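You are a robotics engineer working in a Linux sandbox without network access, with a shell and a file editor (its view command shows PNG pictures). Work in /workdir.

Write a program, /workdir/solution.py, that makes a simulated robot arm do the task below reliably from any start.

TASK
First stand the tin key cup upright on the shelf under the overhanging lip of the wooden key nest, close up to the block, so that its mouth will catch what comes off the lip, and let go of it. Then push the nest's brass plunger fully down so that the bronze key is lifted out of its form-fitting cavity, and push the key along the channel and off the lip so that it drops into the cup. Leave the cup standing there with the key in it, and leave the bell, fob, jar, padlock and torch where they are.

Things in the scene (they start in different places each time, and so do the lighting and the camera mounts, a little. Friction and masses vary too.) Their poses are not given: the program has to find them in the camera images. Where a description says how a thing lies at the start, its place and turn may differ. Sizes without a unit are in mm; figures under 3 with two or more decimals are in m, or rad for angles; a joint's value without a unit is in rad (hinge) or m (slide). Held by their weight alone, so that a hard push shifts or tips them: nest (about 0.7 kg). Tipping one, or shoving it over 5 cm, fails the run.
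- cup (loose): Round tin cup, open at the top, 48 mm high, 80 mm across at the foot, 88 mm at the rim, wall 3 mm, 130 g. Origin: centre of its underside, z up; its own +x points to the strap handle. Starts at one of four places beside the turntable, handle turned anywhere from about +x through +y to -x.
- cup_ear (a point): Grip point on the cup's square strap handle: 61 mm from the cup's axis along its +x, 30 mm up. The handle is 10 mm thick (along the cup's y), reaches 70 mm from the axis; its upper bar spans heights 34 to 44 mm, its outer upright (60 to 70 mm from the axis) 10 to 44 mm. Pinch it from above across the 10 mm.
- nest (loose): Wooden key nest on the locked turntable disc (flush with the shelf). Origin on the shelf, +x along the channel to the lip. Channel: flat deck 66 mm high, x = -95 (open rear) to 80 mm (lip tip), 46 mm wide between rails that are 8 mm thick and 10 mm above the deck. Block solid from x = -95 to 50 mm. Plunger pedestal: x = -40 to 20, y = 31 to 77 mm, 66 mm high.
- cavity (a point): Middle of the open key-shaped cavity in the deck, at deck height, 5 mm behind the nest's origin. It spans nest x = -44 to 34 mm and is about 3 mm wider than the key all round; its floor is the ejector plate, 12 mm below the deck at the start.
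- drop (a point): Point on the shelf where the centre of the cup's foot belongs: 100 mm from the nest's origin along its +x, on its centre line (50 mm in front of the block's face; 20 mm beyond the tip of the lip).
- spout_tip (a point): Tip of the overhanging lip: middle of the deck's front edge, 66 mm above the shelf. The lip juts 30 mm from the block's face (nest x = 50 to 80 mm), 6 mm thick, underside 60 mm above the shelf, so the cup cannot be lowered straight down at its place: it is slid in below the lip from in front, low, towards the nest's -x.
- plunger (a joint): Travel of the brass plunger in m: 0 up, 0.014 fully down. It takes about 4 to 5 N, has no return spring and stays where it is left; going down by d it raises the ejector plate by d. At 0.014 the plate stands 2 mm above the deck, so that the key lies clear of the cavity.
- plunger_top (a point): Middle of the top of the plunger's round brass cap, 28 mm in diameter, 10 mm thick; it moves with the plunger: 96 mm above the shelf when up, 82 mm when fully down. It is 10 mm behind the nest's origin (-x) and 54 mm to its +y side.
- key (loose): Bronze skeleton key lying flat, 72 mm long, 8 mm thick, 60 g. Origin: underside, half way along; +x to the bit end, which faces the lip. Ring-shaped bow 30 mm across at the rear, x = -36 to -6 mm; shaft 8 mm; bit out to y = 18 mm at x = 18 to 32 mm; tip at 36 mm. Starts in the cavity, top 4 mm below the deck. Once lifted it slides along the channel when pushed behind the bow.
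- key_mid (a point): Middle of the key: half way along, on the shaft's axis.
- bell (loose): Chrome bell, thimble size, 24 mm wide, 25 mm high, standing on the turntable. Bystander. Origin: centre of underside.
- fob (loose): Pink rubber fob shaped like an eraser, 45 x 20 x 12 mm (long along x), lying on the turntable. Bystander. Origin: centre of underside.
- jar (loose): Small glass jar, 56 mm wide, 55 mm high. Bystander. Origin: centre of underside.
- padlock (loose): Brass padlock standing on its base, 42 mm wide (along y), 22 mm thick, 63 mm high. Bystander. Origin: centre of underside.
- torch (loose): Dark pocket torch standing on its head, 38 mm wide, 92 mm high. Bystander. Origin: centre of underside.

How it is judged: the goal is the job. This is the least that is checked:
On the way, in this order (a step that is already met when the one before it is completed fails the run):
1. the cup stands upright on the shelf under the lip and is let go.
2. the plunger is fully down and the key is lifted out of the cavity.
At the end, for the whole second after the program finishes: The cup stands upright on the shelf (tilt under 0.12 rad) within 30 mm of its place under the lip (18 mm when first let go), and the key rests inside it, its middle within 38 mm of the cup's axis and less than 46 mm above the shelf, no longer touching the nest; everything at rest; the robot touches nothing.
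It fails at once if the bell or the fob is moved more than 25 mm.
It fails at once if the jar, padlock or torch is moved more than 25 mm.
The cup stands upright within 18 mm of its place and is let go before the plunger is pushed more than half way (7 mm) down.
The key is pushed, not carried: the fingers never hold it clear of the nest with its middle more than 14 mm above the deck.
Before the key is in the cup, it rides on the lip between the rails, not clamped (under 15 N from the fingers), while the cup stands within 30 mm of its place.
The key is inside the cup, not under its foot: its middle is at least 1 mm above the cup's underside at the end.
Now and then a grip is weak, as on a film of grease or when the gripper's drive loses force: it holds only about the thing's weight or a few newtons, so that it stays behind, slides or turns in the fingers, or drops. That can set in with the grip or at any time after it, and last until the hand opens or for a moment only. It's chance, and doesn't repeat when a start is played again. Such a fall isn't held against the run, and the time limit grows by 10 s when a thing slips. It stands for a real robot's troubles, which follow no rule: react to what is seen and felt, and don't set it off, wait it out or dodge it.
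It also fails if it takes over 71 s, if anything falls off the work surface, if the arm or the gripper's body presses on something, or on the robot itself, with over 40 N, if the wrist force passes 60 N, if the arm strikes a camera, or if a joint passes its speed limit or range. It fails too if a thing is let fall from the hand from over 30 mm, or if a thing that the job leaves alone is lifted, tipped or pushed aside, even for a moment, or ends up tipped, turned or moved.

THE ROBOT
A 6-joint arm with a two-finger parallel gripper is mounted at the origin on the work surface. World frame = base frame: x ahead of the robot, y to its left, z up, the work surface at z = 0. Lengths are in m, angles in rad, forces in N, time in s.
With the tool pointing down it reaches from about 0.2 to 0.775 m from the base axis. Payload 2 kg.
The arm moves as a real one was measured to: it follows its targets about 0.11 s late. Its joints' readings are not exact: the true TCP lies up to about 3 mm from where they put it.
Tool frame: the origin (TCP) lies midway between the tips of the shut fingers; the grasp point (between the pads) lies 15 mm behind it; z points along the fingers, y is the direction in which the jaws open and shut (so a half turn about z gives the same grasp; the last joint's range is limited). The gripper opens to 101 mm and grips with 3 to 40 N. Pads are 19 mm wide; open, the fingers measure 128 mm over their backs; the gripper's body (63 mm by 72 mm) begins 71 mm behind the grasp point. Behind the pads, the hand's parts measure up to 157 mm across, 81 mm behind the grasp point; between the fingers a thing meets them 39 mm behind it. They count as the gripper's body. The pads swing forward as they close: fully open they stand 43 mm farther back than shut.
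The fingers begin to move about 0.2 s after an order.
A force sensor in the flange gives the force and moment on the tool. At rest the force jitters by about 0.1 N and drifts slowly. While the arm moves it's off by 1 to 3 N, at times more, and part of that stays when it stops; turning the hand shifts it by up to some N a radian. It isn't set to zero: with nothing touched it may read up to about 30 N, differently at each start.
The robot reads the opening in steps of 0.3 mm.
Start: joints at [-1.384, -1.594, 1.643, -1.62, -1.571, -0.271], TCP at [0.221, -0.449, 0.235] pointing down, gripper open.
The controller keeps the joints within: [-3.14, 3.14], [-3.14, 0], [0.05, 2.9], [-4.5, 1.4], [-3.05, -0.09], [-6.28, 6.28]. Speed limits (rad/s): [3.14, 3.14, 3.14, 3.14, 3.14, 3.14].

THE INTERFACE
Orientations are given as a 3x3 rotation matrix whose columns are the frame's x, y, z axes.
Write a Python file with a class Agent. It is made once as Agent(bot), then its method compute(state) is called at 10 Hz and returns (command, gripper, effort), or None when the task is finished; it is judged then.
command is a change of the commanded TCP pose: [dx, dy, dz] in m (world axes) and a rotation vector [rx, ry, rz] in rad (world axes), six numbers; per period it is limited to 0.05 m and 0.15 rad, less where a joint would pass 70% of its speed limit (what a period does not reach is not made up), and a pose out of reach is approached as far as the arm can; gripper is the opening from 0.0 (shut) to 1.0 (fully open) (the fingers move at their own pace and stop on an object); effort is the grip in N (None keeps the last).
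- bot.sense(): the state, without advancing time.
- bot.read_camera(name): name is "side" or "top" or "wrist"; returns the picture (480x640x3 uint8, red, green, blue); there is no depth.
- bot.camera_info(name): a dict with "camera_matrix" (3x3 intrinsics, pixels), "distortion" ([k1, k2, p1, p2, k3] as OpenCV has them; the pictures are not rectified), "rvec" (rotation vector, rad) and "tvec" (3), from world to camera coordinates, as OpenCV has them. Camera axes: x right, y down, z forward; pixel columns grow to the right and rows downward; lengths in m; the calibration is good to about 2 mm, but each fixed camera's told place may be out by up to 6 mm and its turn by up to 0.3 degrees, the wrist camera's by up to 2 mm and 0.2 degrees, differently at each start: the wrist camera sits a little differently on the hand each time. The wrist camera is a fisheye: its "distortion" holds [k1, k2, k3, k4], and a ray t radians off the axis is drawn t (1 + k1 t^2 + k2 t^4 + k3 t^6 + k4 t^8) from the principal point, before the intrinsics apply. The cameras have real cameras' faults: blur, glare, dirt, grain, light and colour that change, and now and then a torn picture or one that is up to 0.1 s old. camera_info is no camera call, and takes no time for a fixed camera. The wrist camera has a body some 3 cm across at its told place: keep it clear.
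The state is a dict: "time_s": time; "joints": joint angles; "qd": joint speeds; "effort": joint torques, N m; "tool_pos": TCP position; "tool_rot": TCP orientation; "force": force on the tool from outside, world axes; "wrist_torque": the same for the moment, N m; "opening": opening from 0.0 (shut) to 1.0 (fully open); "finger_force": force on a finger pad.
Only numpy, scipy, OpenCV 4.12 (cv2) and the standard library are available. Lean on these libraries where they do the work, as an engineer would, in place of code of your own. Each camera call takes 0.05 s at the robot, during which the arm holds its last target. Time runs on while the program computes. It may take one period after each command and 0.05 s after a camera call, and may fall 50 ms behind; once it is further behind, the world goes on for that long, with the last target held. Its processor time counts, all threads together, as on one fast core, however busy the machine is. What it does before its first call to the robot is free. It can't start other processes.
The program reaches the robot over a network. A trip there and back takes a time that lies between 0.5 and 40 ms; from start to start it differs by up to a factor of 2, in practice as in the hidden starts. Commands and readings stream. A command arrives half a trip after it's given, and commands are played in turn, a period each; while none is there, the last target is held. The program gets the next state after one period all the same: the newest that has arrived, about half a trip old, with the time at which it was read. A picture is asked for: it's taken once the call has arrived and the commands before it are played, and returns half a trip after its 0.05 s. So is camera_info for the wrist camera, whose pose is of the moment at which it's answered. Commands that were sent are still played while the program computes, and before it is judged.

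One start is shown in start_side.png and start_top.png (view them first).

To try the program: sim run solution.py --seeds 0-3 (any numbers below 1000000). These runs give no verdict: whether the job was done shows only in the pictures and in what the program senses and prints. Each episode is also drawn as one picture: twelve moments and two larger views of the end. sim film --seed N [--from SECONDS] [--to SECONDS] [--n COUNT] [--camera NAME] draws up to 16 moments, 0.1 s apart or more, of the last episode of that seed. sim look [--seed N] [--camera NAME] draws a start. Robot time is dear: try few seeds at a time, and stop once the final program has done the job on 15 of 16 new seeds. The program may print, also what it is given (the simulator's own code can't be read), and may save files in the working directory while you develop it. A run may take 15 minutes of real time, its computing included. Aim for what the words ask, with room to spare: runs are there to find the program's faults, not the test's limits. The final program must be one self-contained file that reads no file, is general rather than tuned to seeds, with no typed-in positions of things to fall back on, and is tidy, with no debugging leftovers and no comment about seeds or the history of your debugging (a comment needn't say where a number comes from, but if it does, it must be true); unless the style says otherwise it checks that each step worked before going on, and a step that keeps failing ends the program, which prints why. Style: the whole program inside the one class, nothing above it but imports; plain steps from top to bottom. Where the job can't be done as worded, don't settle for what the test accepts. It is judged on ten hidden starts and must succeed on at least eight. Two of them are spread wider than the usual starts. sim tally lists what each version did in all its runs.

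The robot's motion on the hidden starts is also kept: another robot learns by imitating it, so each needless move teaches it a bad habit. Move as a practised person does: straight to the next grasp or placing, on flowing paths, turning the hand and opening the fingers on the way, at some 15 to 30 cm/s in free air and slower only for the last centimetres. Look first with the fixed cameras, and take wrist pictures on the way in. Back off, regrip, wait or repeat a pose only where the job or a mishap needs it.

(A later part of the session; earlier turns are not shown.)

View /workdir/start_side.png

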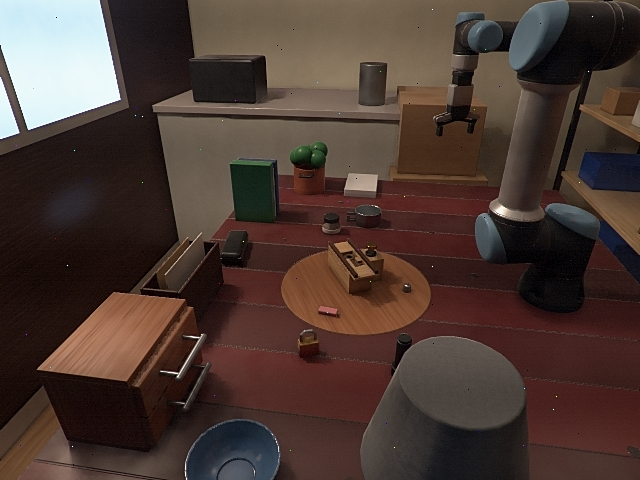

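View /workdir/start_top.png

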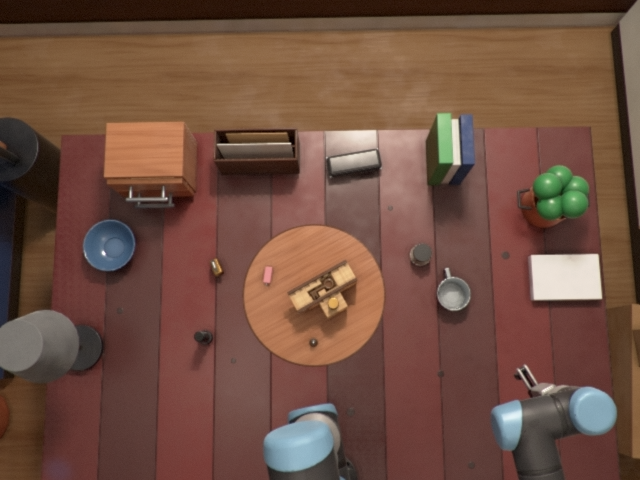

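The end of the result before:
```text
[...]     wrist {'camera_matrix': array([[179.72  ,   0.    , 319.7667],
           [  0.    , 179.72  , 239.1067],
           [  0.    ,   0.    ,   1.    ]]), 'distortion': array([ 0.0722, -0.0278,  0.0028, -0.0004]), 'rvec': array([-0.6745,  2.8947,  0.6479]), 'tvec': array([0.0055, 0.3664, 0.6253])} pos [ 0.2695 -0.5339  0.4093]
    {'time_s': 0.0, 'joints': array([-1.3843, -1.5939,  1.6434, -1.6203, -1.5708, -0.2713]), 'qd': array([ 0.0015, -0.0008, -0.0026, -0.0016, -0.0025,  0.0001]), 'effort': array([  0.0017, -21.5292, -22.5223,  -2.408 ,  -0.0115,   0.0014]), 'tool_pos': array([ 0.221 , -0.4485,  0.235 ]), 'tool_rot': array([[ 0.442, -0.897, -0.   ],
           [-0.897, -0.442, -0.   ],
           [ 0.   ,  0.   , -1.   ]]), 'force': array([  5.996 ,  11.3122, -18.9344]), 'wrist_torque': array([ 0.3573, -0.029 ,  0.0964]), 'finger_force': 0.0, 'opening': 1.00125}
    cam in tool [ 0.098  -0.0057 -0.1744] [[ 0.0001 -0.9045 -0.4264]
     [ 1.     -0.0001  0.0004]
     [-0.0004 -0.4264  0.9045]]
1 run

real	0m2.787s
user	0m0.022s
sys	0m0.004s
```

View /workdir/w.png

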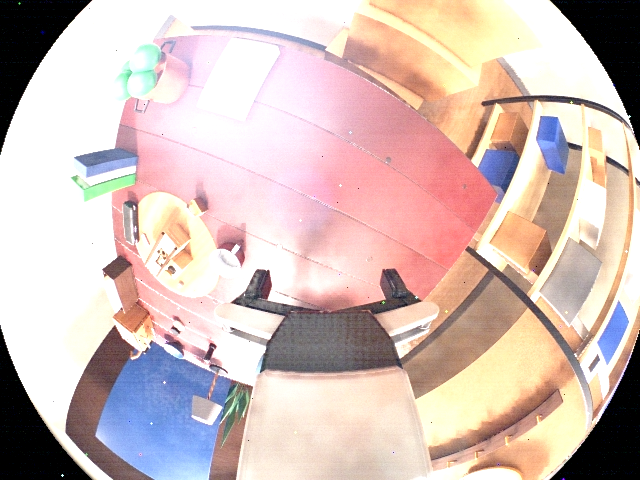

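```bash
cd /workdir; python3 -c "
import cv2,numpy as np
im=[cv2.resize(cv2.imread(f'looks/top_{s}.png')[170:350,160:480],None,fx=3,fy=3,interpolation=cv2.INTER_CUBIC) for s in (1,9,11,13)]
cv2.imwrite('m0.png',np.vstack([np.hstack(im[:2]),np.hstack(im[2:])]))
"; sim look --seed 11 --camera side; for s in $(seq 24 79); do f=$(sim look --seed $s --camera top | awk '{print $2}'); mv $f looks/top_$s.png; done
```

View /workdir/m0.png

```text
picture: /workdir/pics/look_26.png
```

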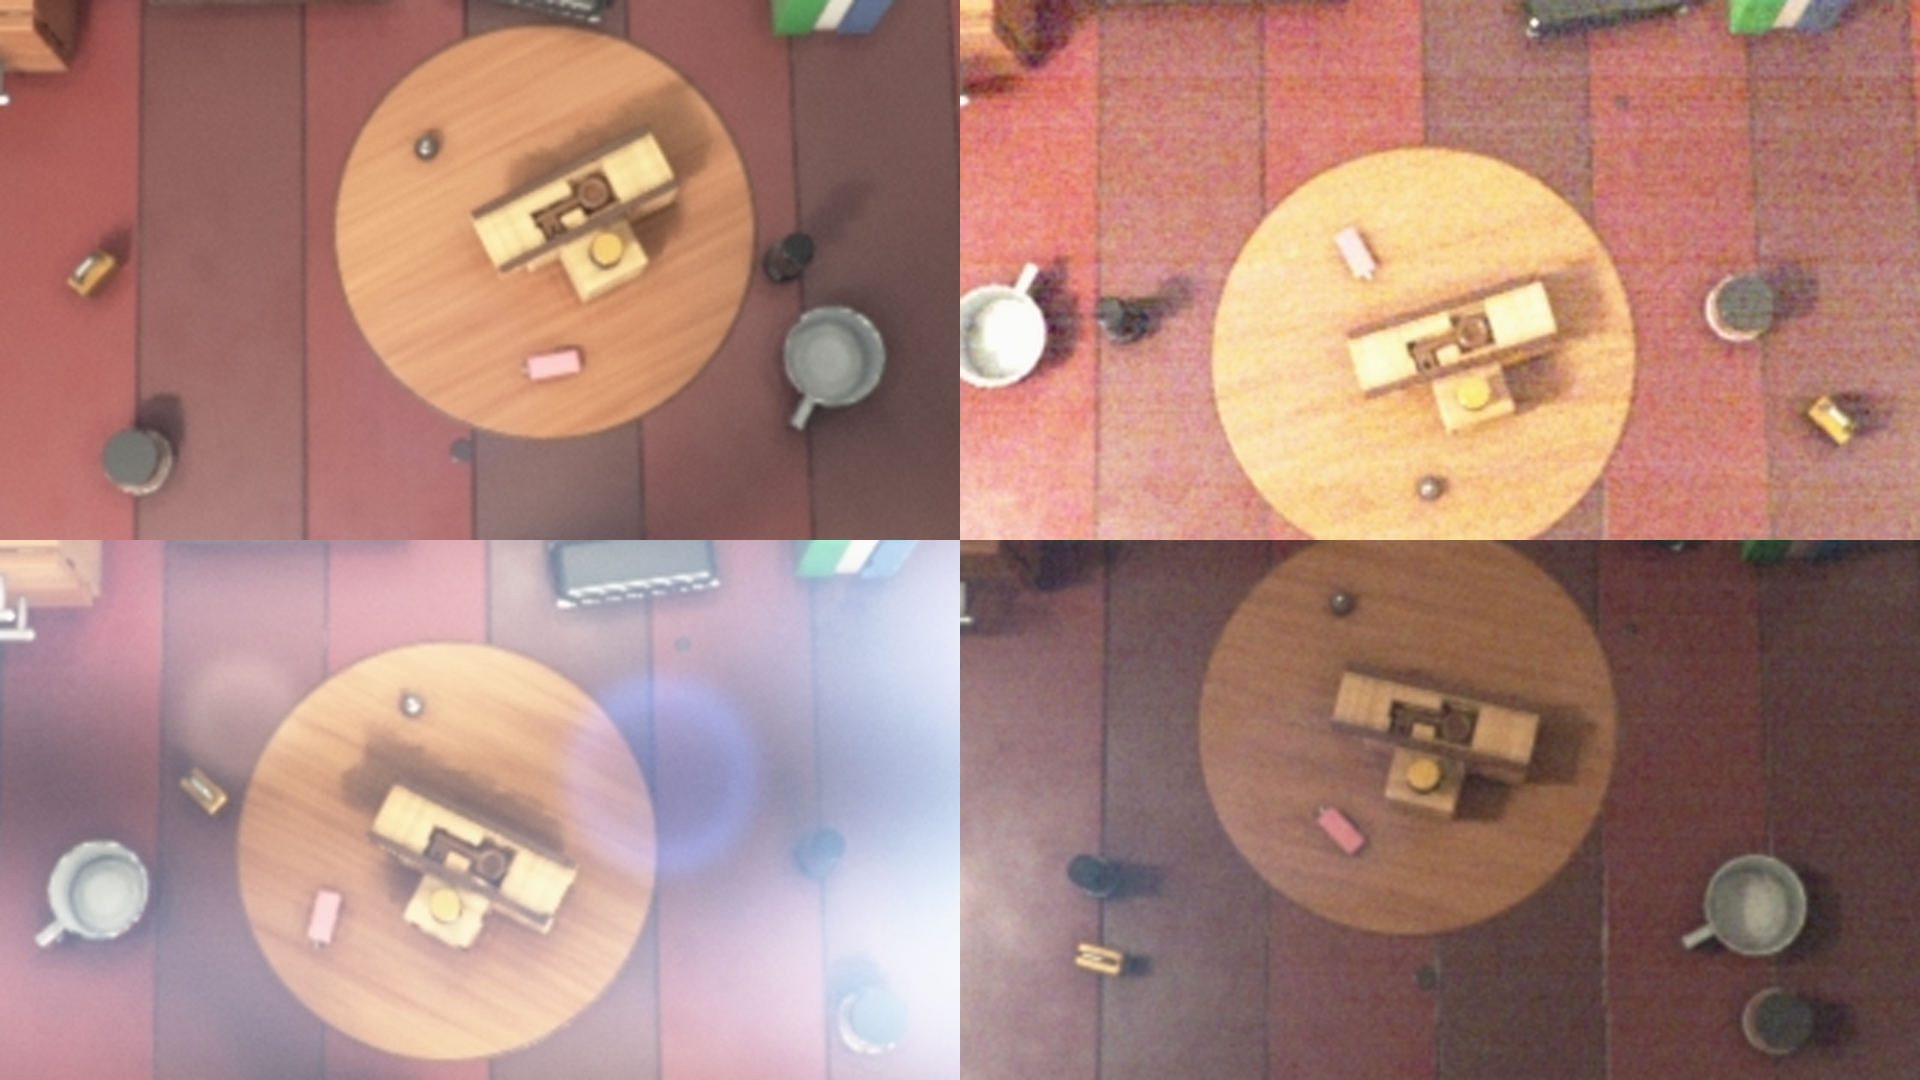

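```bash
cd /workdir; python3 -c "
import cv2,numpy as np
for k in range(2):
  im=[cv2.imread(f'looks/top_{s}.png')[150:390,130:520] for s in range(24+28*k,24+28*k+28)]
  for j,i in enumerate(im): cv2.putText(i,str(24+28*k+j),(5,230),0,0.6,(0,255,0),2)
  cv2.imwrite(f'm{k}.png',np.vstack([np.hstack(im[i*4:i*4+4]) for i in range(7)]))
"
```

View /workdir/m0.png

View /workdir/m1.png

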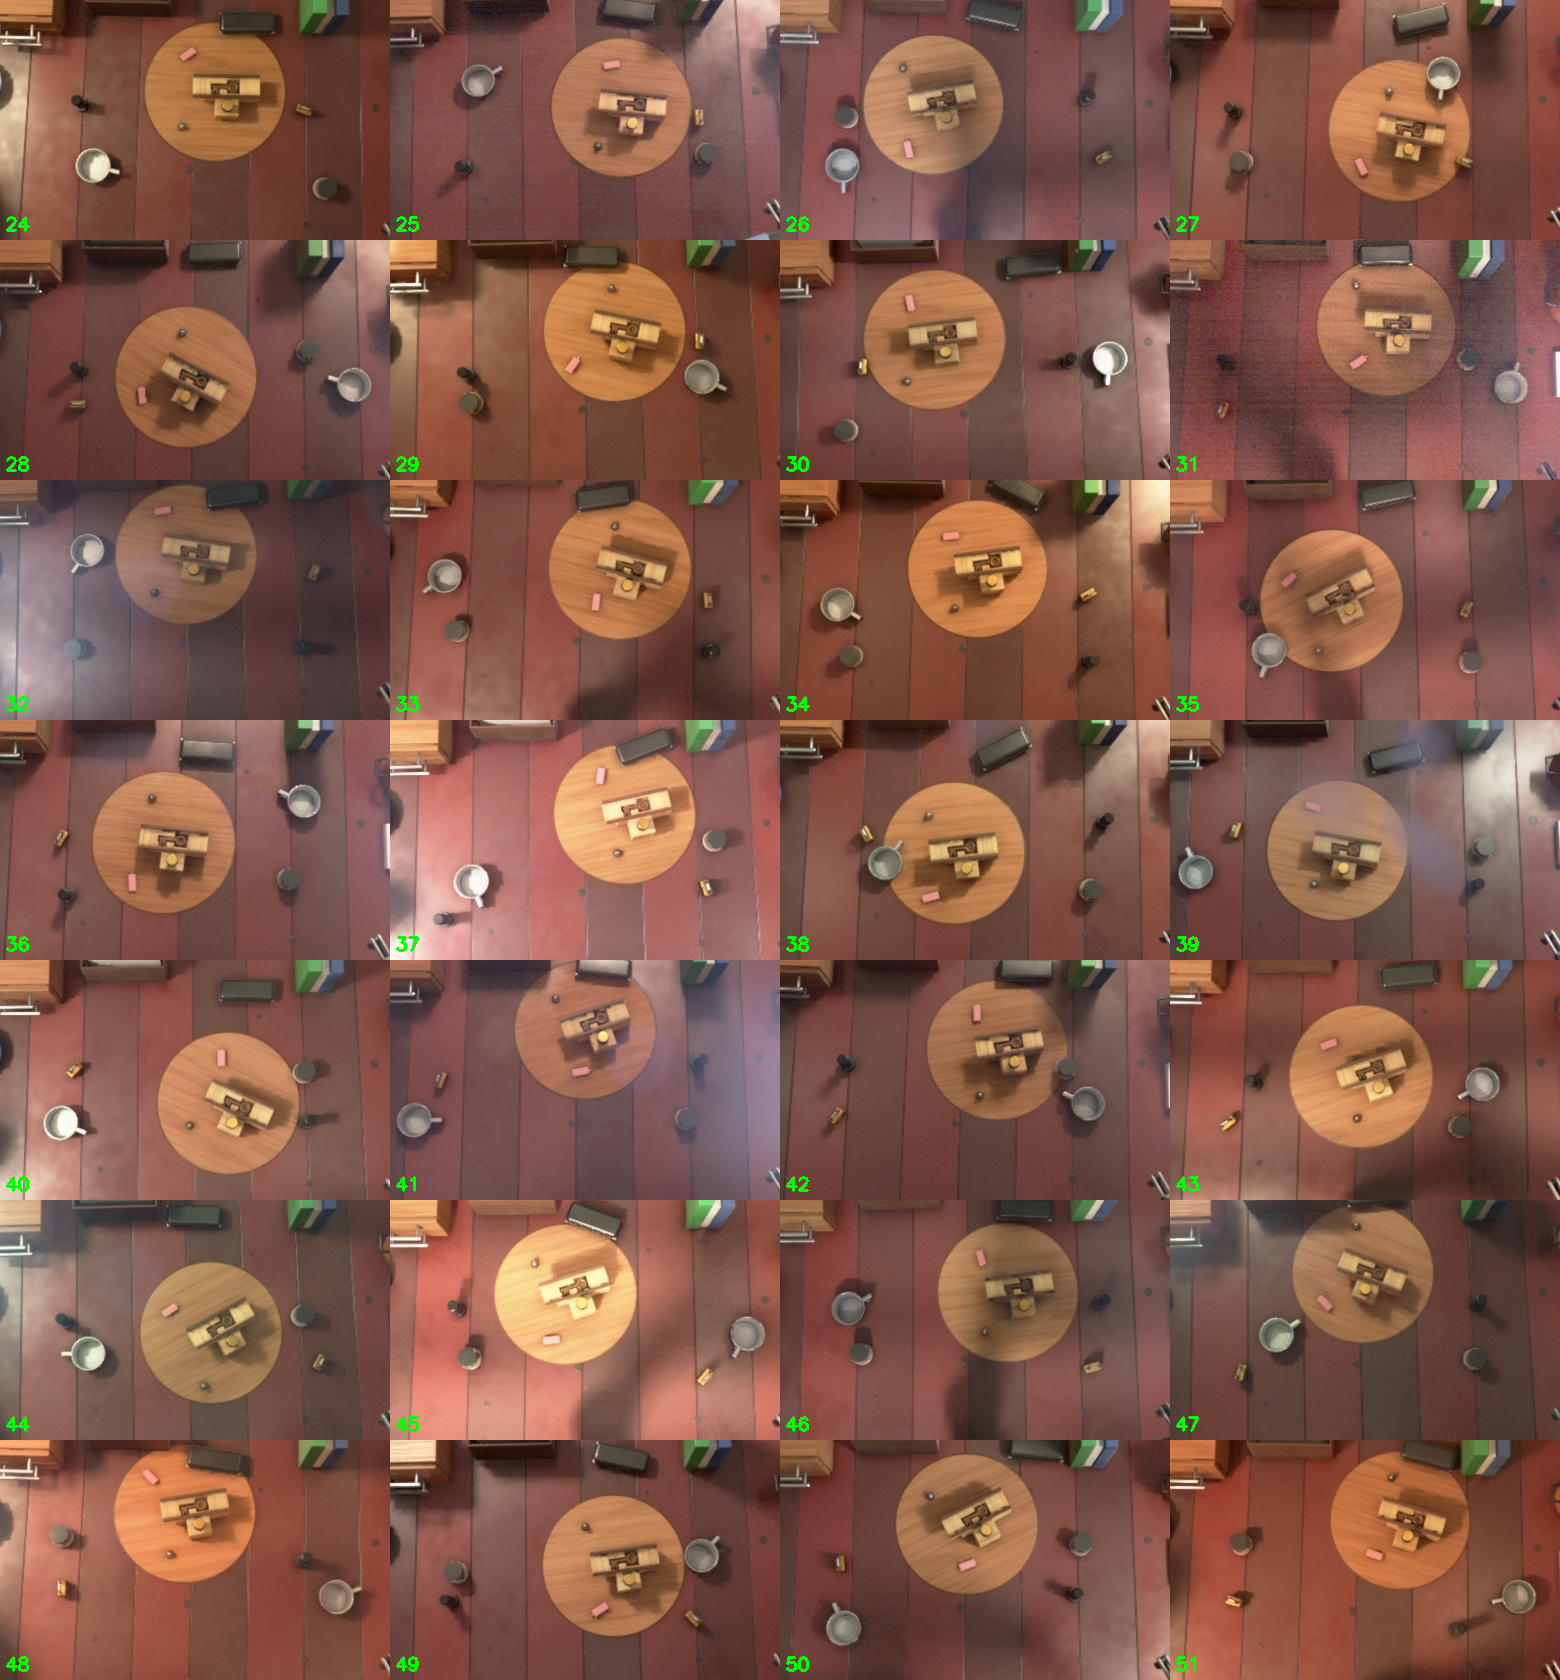

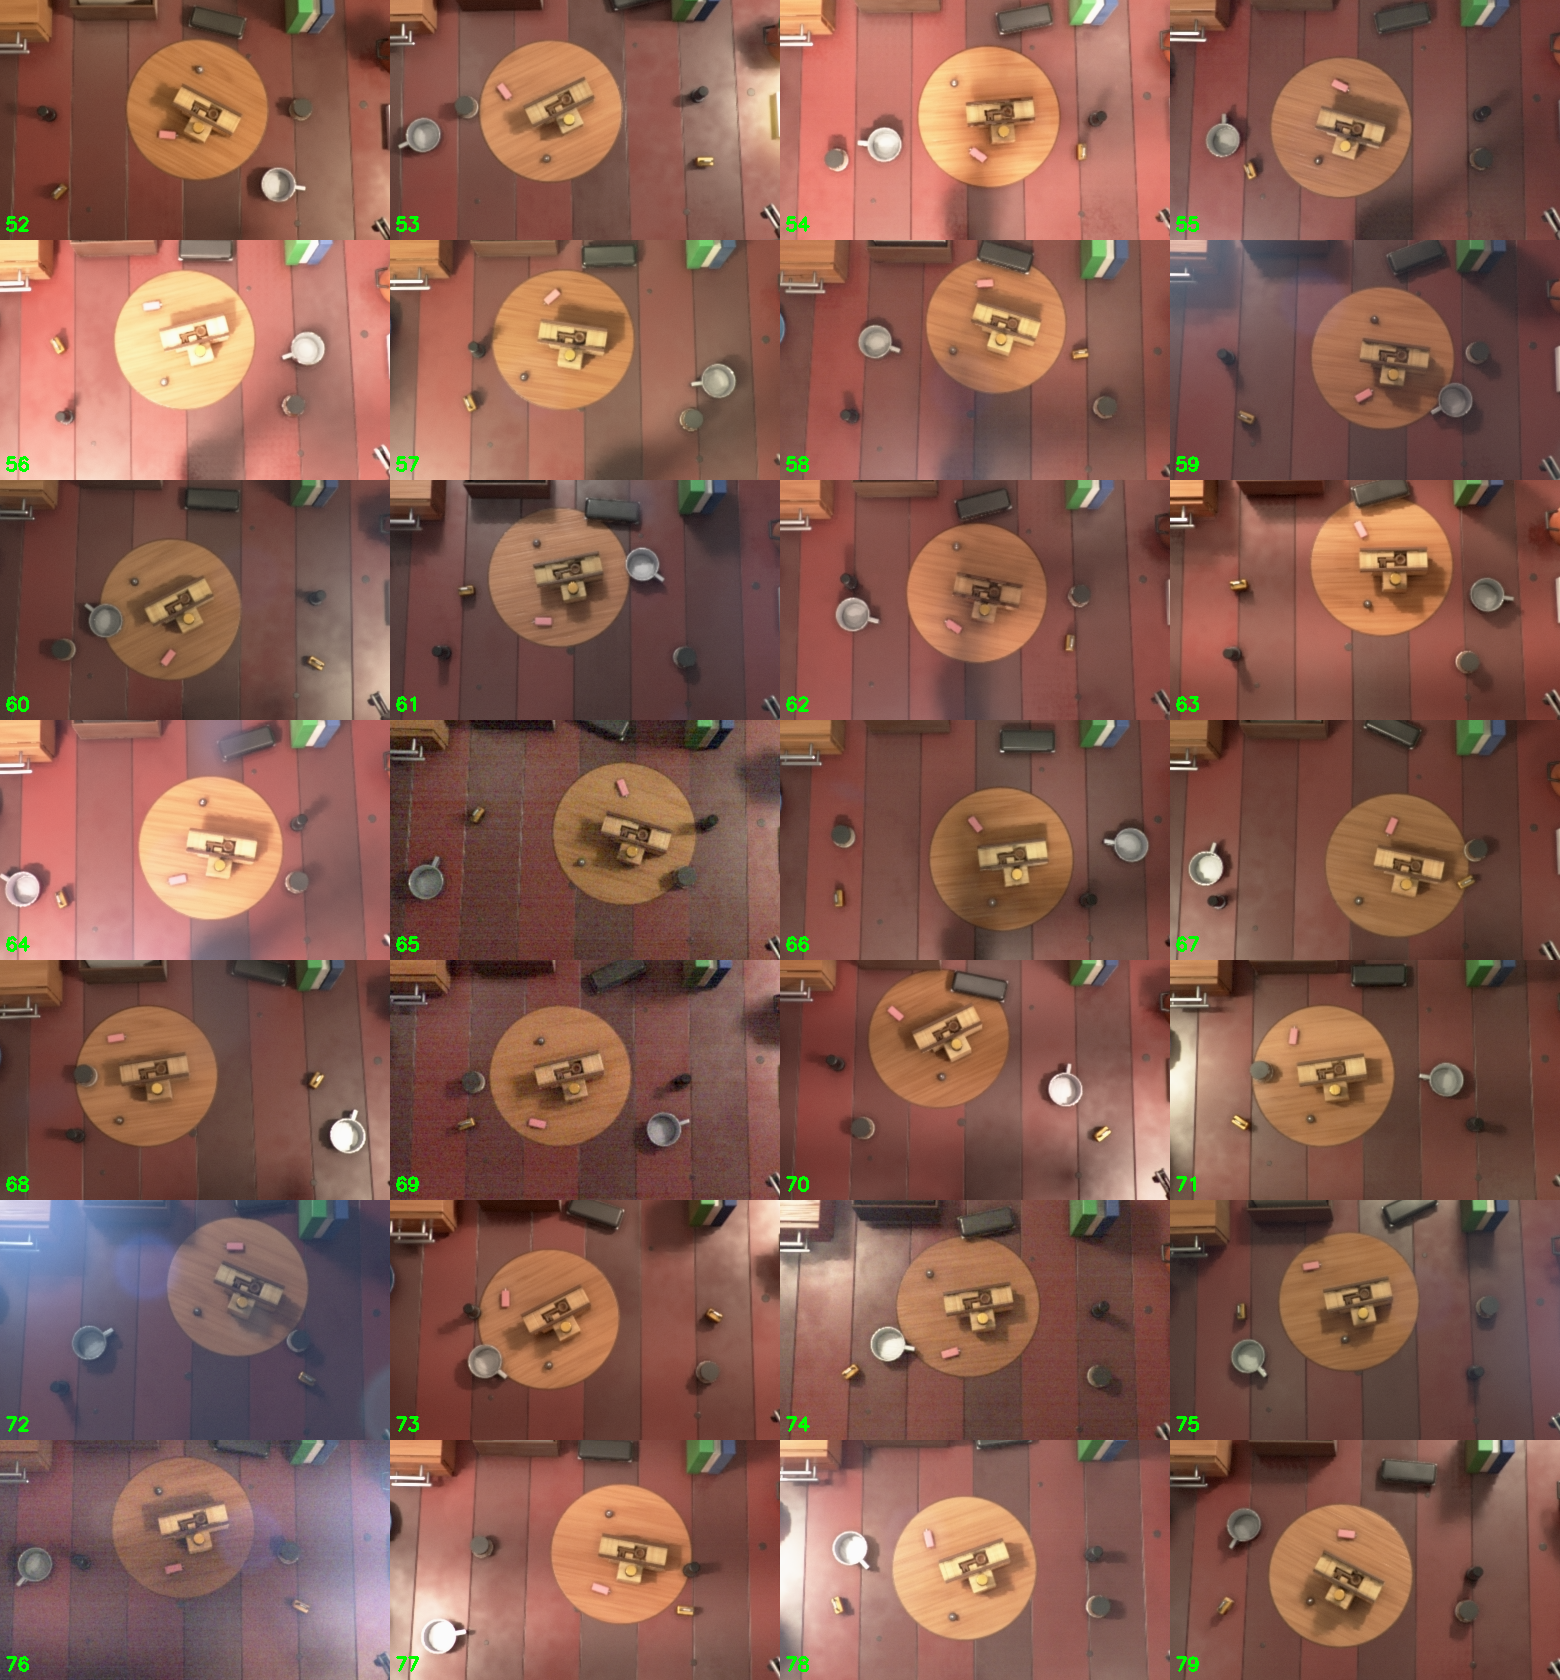

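```bash
cd /workdir; cat > dev1.py <<'E'
import numpy as np, cv2, pickle, time
d=pickle.load(open('data/p_0.pkl','rb'))
def cam(i,fish=False):
    return dict(K=np.array(i['camera_matrix'],float),D=np.array(i['distortion'],float),R=cv2.Rodrigues(np.array(i['rvec'],float))[0],t=np.array(i['tvec'],float),fish=fish)
TOP=cam(d['top_i'])
def rot(a): return np.array([[np.cos(a),-np.sin(a)],[np.sin(a),np.cos(a)]])
def plane(img,c,z,org,size,res,yaw=0):
    A=np.zeros((3,3));A[:2,:2]=rot(yaw)*res;A[:2,2]=org;A[2,2]=z
    H=c['R']@A;H[:,2]+=c['t']
    f=cv2.fisheye.initUndistortRectifyMap if c['fish'] else cv2.initUndistortRectifyMap
    mx,my=f(c['K'],c['D'],np.eye(3),np.linalg.inv(H),size,cv2.CV_32FC1)
    return cv2.remap(img,mx,my,cv2.INTER_LINEAR,borderMode=cv2.BORDER_REPLICATE)
if __name__=='__main__':
    acc=[]
    ims=[plane(cv2.imread(f'looks/top_{s}.png'),TOP,0.066,(0.2,-0.55),(650,1100),0.001) for s in (0,27,71)]
    cv2.imwrite('m0.png',np.hstack(ims))
E
python3 dev1.py
```

View /workdir/m0.png

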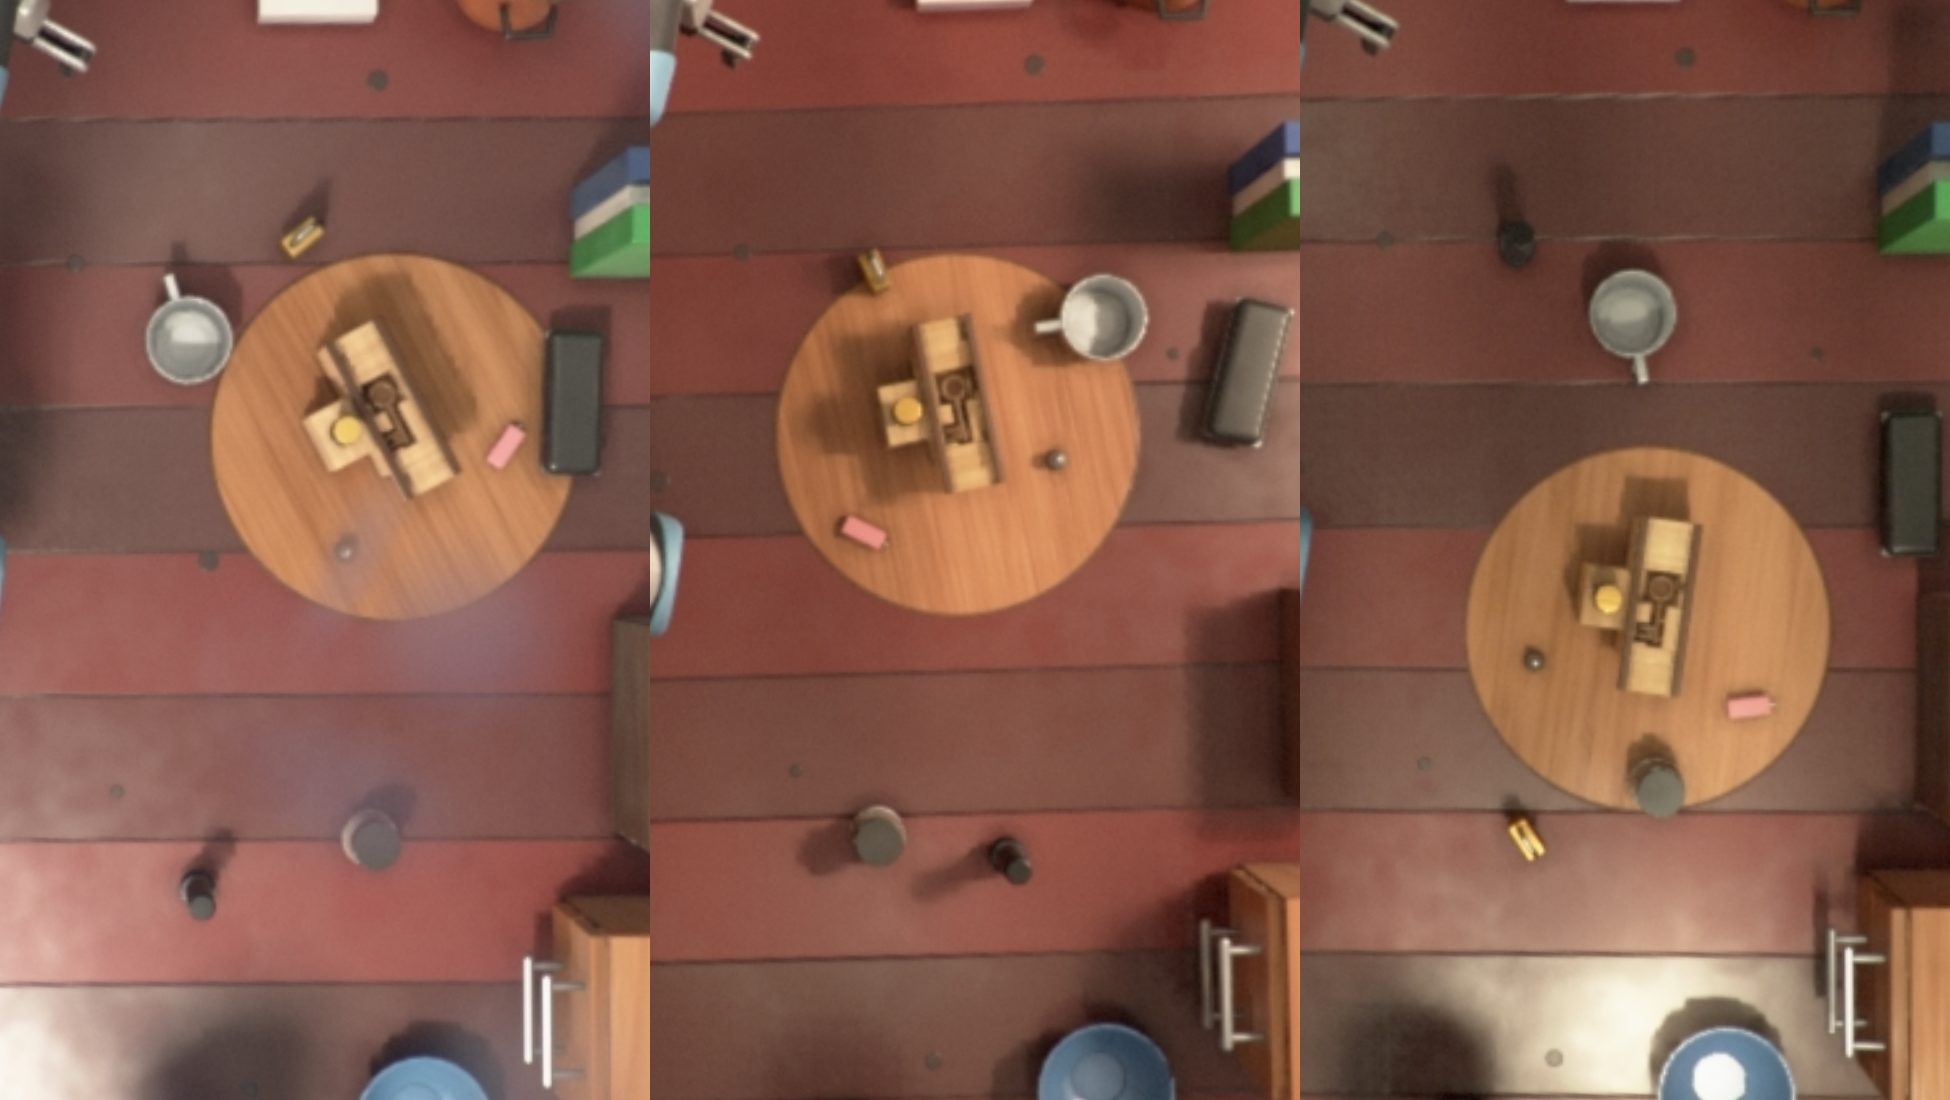

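```bash
cd /workdir; cat > dev2.py <<'E'
from dev1 import *
RES=0.0025; ORG=np.array([0.22,-0.52]); SIZE=(236,416)
def nest_tpl(res):
    # 1 mm raster, centred on nest origin
    t=np.zeros((221,221),np.float32); m=np.zeros_like(t)
    def box(x0,x1,y0,y1,v):
        t[110+y0:110+y1,110+x0:110+x1]=v; m[110+y0:110+y1,110+x0:110+x1]=1
    box(-101,86,-31,31,-.3); box(-46,26,31,83,-.3)
    box(-95,80,-31,31,-1); box(-95,80,-23,23,1); box(-40,20,31,77,.6)
    box(-44,-8,-18,18,-1); box(-8,34,-7,7,-1); box(10,34,0,21,-1)
    t=(t-t[m>0].mean())*m
    return cv2.GaussianBlur(t,(0,0),1.5)
def find_nest(img,c):
    v=plane(img,c,0.068,ORG,SIZE,RES).astype(np.float32)
    g=v[...,1]
    g=g-cv2.GaussianBlur(g,(0,0),8)
    g/=np.sqrt(cv2.GaussianBlur(g*g,(0,0),12))+4
    T=nest_tpl(RES); best=[]
    for a in np.radians(np.arange(0,360,5)):
        M=np.c_[rot(a)*0.001/RES, [44,44]-rot(a)@[110,110]*0.001/RES]
        t=cv2.warpAffine(T,M,(89,89))
        r=cv2.filter2D(g,-1,t/np.abs(t).sum())
        _,s,_,p=cv2.minMaxLoc(r); best.append((s,*(ORG+np.array(p)*RES),a))
    best=np.array(best); b=best[best[:,0].argmax()]
    other=best[np.abs((best[:,3]-b[3]+np.pi)%(2*np.pi)-np.pi)>.6,0].max()
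    return b,other
def ring(gx,gy,r):
    n=int(r+4); y,x=np.mgrid[-n:n+1,-n:n+1].astype(np.float32); d=np.hypot(x,y)+1e-6
    w=np.exp(-.5*((d-r)/.8)**2); w/=w.sum()
    return -(cv2.filter2D(gx,-1,w*x/d)+cv2.filter2D(gy,-1,w*y/d))
def find_cup(img,c):
    v=plane(img,c,0.046,ORG,SIZE,RES).astype(np.float32)
    g=cv2.GaussianBlur(v[...,1]+v[...,2]-.7*v[...,0],(0,0),1)
    gx,gy=cv2.Sobel(g,-1,1,0)/8,cv2.Sobel(g,-1,0,1)/8
    n=np.hypot(gx,gy)+3
    r=ring(gx/n,gy/n,0.0445/RES)
    _,s,_,p=cv2.minMaxLoc(r); r2=r.copy(); cv2.circle(r2,p,12,0,-1)
    ctr=ORG+np.array(p)*RES
    # handle
    A=np.radians(np.arange(0,360,2)); rr=np.linspace(.050,.066,6)/RES
    def samp(off):
        x=p[0]+np.outer(np.cos(A),rr)-off*np.sin(A)[:,None]/RES; y=p[1]+np.outer(np.sin(A),rr)+off*np.cos(A)[:,None]/RES
        return cv2.remap(g,x.astype(np.float32),y.astype(np.float32),cv2.INTER_LINEAR)
    h=(samp(0)-np.maximum(samp(.011),samp(-.011))).mean(1)
    k=h.argmax(); o=np.roll(h,-k)[10:-10].max()
    return (s,*ctr,A[k],h[k],o),r2.max()
if __name__=='__main__':
    np.set_printoptions(precision=3,suppress=True)
    for s in range(80):
        img=cv2.imread(f'looks/top_{s}.png')[...,::-1].copy()
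        t=time.time(); b,o=find_nest(img,TOP); t1=time.time(); c,o2=find_cup(img,TOP)
        print(s,b,round(o,2),np.array(c),round(o2,2),round(t1-t,2),round(time.time()-t1,3))
E
python3 dev2.py
```

```text
0 [ 0.824  0.595 -0.135  1.047] 0.5 [  0.841   0.39   -0.213   4.398 170.834   2.9  ] 0.35 0.39 0.015
1 [ 0.928  0.615 -0.09   2.007] 0.57 [  0.842   0.485  -0.32    2.618 110.28    1.617] 0.32 0.38 0.014
2 [ 0.98   0.478 -0.128  1.134] 0.62 [  0.84    0.47    0.272   0.942 162.049  12.955] 0.39 0.38 0.014
3 [ 0.903  0.545 -0.148  1.658] 0.63 [  0.833   0.435   0.34    2.094 143.984   2.181] 0.36 0.37 0.013
4 [ 0.825  0.517 -0.073  1.134] 0.53 [  0.847   0.38    0.348   5.725 114.107   0.992] 0.38 0.39 0.015
5 [ 0.871  0.662 -0.042  1.396] 0.57 [  0.843   0.54   -0.287   0.07  117.648   4.688] 0.35 0.38 0.014
6 [0.837 0.493 0.035 1.396] 0.53 [  0.854   0.605  -0.213   5.69  148.145   8.072] 0.38 0.37 0.013
7 [ 0.874  0.65  -0.065  1.222] 0.61 [  0.828   0.435  -0.32    0.384 105.551   1.398] 0.37 0.37 0.014
8 [ 0.888  0.505 -0.008  1.833] 0.6 [  0.851   0.517   0.333   4.608 136.655   3.394] 0.43 0.36 0.014
9 [ 0.948  0.498 -0.017  1.833] 0.67 [  0.901   0.508   0.37    5.794 173.201  12.288] 0.42 0.38 0.014
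10 [ 0.842  0.573 -0.005  1.222] 0.52 [  0.855   0.425   0.295   0.873 153.729   2.008] 0.37 0.37 0.013
11 [ 0.888  0.525 -0.003  1.134] 0.52 [ 0.831  0.495  0.312  2.304 81.407  1.448] 0.34 0.37 0.014
12 [ 0.92   0.64  -0.055  1.222] 0.65 [  0.848   0.603   0.325   2.513 167.08    2.258] 0.34 0.38 0.013
13 [ 0.89   0.64  -0.005  1.309] 0.57 [  0.814   0.478  -0.287   2.059 107.573  10.408] 0.45 0.37 0.013
14 [0.882 0.635 0.012 1.92 ] 0.65 [  0.807   0.47    0.257   2.199 120.642   2.111] 0.49 0.39 0.014
15 [0.808 0.56  0.083 1.134] 0.61 [  0.861   0.527  -0.445   2.374 214.134   2.75 ] 0.45 0.38 0.013
16 [ 0.897  0.588 -0.085  1.396] 0.63 [  0.831   0.378  -0.263   5.236 154.424   8.171] 0.37 0.37 0.013
17 [ 0.894  0.542 -0.038  1.396] 0.53 [  0.856   0.47    0.252   4.468 191.309   4.513] 0.39 0.36 0.013
18 [ 0.85   0.505 -0.138  1.134] 0.62 [  0.863   0.647   0.34    4.503 183.203   6.896] 0.52 0.36 0.018
19 [ 0.943  0.547 -0.078  1.134] 0.66 [  0.825   0.448  -0.318   6.144 165.71    6.4  ] 0.33 0.38 0.013
20 [ 0.798  0.545 -0.068  1.571] 0.48 [  0.837   0.555  -0.263   2.618 139.487   3.391] 0.34 0.38 0.013
21 [0.868 0.503 0.02  1.134] 0.66 [  0.857   0.42    0.318   3.281 139.63    7.417] 0.41 0.38 0.013
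22 [0.896 0.66  0.042 1.745] 0.67 [ 0.799  0.483 -0.297  2.339 57.552  2.391] 0.47 0.37 0.013
23 [ 0.839  0.552 -0.117  1.134] 0.63 [  0.83    0.512   0.355   1.396 107.433   4.163] 0.45 0.36 0.013
24 [ 0.94   0.618 -0.1    1.571] 0.67 [  0.883   0.42    0.235   4.433 181.132   4.644] 0.39 0.37 0.014
25 [ 0.893  0.573 -0.143  1.484] 0.63 [  0.814   0.642   0.25    5.236 103.39    3.948] 0.34 0.37 0.014
26 [0.849 0.59  0.062 1.745] 0.52 [  0.852   0.42    0.312   3.211 132.268   1.388] 0.38 0.37 0.014
27 [ 0.744  0.505 -0.138  1.396] 0.61 [  0.88    0.66   -0.235   3.002 159.761   3.198] 0.34 0.38 0.014
28 [ 0.781  0.488 -0.02   1.047] 0.64 [  0.791   0.47   -0.44    1.292 132.474   2.289] 0.42 0.38 0.014
29 [ 0.913  0.615 -0.125  1.309] 0.65 [  0.867   0.49   -0.33    4.224 113.109   4.221] 0.35 0.37 0.013
30 [0.913 0.603 0.06  1.658] 0.63 [  0.851   0.537  -0.38    3.002 186.075   4.79 ] 0.33 0.37 0.013
31 [ 0.813  0.633 -0.107  1.484] 0.48 [ 0.813  0.463 -0.405  5.969 67.697  6.906] 0.37 0.36 0.013
32 [ 0.868  0.662 -0.025  1.396] 0.58 [  0.751   0.67    0.255   2.583 100.329   3.183] 0.33 0.36 0.013
33 [ 0.827  0.623 -0.143  1.309] 0.48 [  0.819   0.6     0.338   2.234 105.081   1.715] 0.35 0.37 0.013
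34 [ 0.911  0.63  -0.055  1.658] 0.64 [  0.823   0.527   0.328   4.154 130.417   2.536] 0.37 0.38 0.014
35 [0.802 0.552 0.042 2.007] 0.48 [  0.808   0.407   0.22    2.897 113.036   4.984] 0.29 0.36 0.013
36 [0.859 0.532 0.035 1.484] 0.63 [  0.827   0.637  -0.315   1.187 127.421   2.282] 0.33 0.36 0.013
37 [ 0.939  0.618 -0.153  1.745] 0.62 [  0.823   0.43    0.267   3.56  165.792   8.487] 0.43 0.37 0.012
38 [0.872 0.51  0.007 1.658] 0.64 [ 0.808  0.48   0.205  5.62  98.32   9.97 ] 0.48 0.35 0.012
39 [0.829 0.51  0.027 1.396] 0.63 [  0.828   0.455   0.407   0.349 140.025   1.405] 0.46 0.35 0.012
40 [ 0.892  0.475 -0.133  1.134] 0.55 [  0.88    0.427   0.32    4.328 223.51    4.998] 0.45 0.35 0.013
41 [ 0.829  0.685 -0.047  1.92 ] 0.6 [  0.805   0.435   0.41    4.712 109.141   1.178] 0.34 0.35 0.012
42 [ 0.833  0.625 -0.11   1.745] 0.64 [  0.768   0.473  -0.32    1.152 116.921   0.474] 0.42 0.36 0.014
43 [ 0.871  0.56  -0.038  1.92 ] 0.53 [  0.824   0.522  -0.335   2.059 131.617   1.918] 0.37 0.36 0.012
44 [ 0.865  0.515 -0.088  2.094] 0.66 [  0.83    0.45    0.248   1.571 152.026   4.122] 0.34 0.36 0.013
45 [0.765 0.623 0.005 1.92 ] 0.5 [  0.811   0.495  -0.45    2.548 105.504   2.849] 0.42 0.36 0.014
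46 [ 0.868  0.62  -0.138  1.658] 0.62 [ 0.826  0.568  0.302  5.236 93.372  0.859] 0.31 0.36 0.013
47 [ 0.911  0.662 -0.04   1.222] 0.62 [  0.804   0.5     0.203   5.236 143.834   3.141] 0.33 0.35 0.014
48 [ 0.931  0.672 -0.02   1.745] 0.66 [ 0.827  0.438 -0.39   5.027 99.042  2.176] 0.31 0.36 0.014
49 [ 0.816  0.53  -0.122  1.658] 0.62 [  0.822   0.545  -0.333   5.55  110.12    5.672] 0.42 0.35 0.013
50 [ 0.778  0.652 -0.023  2.007] 0.47 [  0.841   0.363   0.307   0.384 120.266   8.398] 0.34 0.36 0.013
51 [ 0.764  0.645 -0.143  1.309] 0.48 [  0.795   0.438  -0.422   1.745 102.267   1.444] 0.36 0.36 0.013
52 [ 0.93   0.562 -0.052  1.047] 0.61 [  0.859   0.367  -0.242   4.573 158.73    1.948] 0.32 0.36 0.013
53 [0.933 0.575 0.045 2.007] 0.63 [  0.862   0.5     0.39    2.025 133.754   7.957] 0.53 0.36 0.013
54 [ 0.937  0.552 -0.085  1.658] 0.67 [  0.873   0.473   0.205   1.501 191.079   6.297] 0.46 0.35 0.013
55 [0.786 0.52  0.017 1.309] 0.48 [  0.865   0.485   0.34    6.248 106.262   3.366] 0.36 0.36 0.012
56 [ 0.819  0.603 -0.017  1.833] 0.52 [  0.878   0.565  -0.323   1.92  174.983   0.966] 0.47 0.36 0.013
57 [0.736 0.598 0.01  1.396] 0.47 [  0.826   0.48   -0.373   1.71  143.13    2.942] 0.33 0.36 0.014
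58 [ 0.824  0.635 -0.103  1.222] 0.49 [  0.844   0.585   0.233   4.363 132.781   2.858] 0.45 0.37 0.013
59 [ 0.835  0.545 -0.098  1.396] 0.62 [ 0.777  0.43  -0.26   2.025 86.33   5.835] 0.3 0.36 0.013
60 [0.85  0.527 0.02  2.007] 0.5 [ 0.758  0.483  0.203  0.873 97.605  2.181] 0.31 0.36 0.013
61 [0.804 0.608 0.022 1.745] 0.61 [  0.847   0.63   -0.177   4.049 130.363   4.927] 0.37 0.35 0.013
62 [ 0.782  0.557 -0.052  1.396] 0.51 [  0.854   0.5     0.287   4.433 138.093   2.438] 0.33 0.35 0.012
63 [ 0.906  0.635 -0.095  1.571] 0.67 [ 0.832  0.547 -0.348  4.538 98.138  1.335] 0.41 0.36 0.014
64 [ 0.818  0.52  -0.09   1.396] 0.48 [  0.869   0.41    0.415   0.977 135.718   6.592] 0.41 0.36 0.012
65 [ 0.864  0.552 -0.153  1.309] 0.64 [  0.818   0.43    0.38    5.864 105.76    8.851] 0.38 0.34 0.013
66 [ 0.868  0.495 -0.117  1.658] 0.48 [  0.834   0.52   -0.435   1.431 153.291   5.254] 0.42 0.35 0.012
67 [ 0.875  0.473 -0.133  1.309] 0.53 [  0.854   0.465   0.385   5.934 151.754   3.287] 0.35 0.35 0.012
68 [0.856 0.56  0.083 1.745] 0.58 [  0.833   0.39   -0.422   5.969 161.964  13.47 ] 0.32 0.36 0.012
69 [0.902 0.557 0.02  1.833] 0.62 [  0.833   0.407  -0.23    5.027 123.854   5.654] 0.35 0.35 0.013
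70 [0.866 0.665 0.05  2.007] 0.52 [  0.853   0.51   -0.265   6.109 150.32    3.59 ] 0.38 0.36 0.012
71 [0.883 0.555 0.065 1.745] 0.62 [  0.842   0.535  -0.24    1.431 126.448   1.414] 0.51 0.37 0.014
72 [ 0.872  0.625 -0.16   1.134] 0.61 [ 0.717  0.48   0.245  5.201 85.057  2.051] 0.3 0.36 0.013
73 [0.889 0.555 0.052 2.007] 0.59 [  0.79    0.43    0.228   4.084 102.598   7.   ] 0.41 0.37 0.013
74 [ 0.905  0.583 -0.03   1.745] 0.63 [  0.872   0.478   0.2     4.503 181.825  12.836] 0.46 0.35 0.013
75 [ 0.873  0.595 -0.005  1.745] 0.62 [  0.806   0.445   0.272   3.875 139.022   1.548] 0.3 0.35 0.013
76 [ 0.824  0.635 -0.017  1.745] 0.49 [ 0.758  0.527  0.387  2.513 91.073  6.562] 0.32 0.34 0.012
77 [ 0.951  0.555 -0.143  1.396] 0.63 [  0.792   0.343   0.348   4.887 205.876   6.282] 0.46 0.35 0.013
78 [ 0.96   0.527 -0.02   1.92 ] 0.65 [  0.874   0.57    0.3     3.91  172.938  20.83 ] 0.39 0.36 0.013
79 [0.835 0.493 0.02  1.047] 0.64 [  0.845   0.633   0.287   2.618 113.496   1.007] 0.46 0.36 0.012
```

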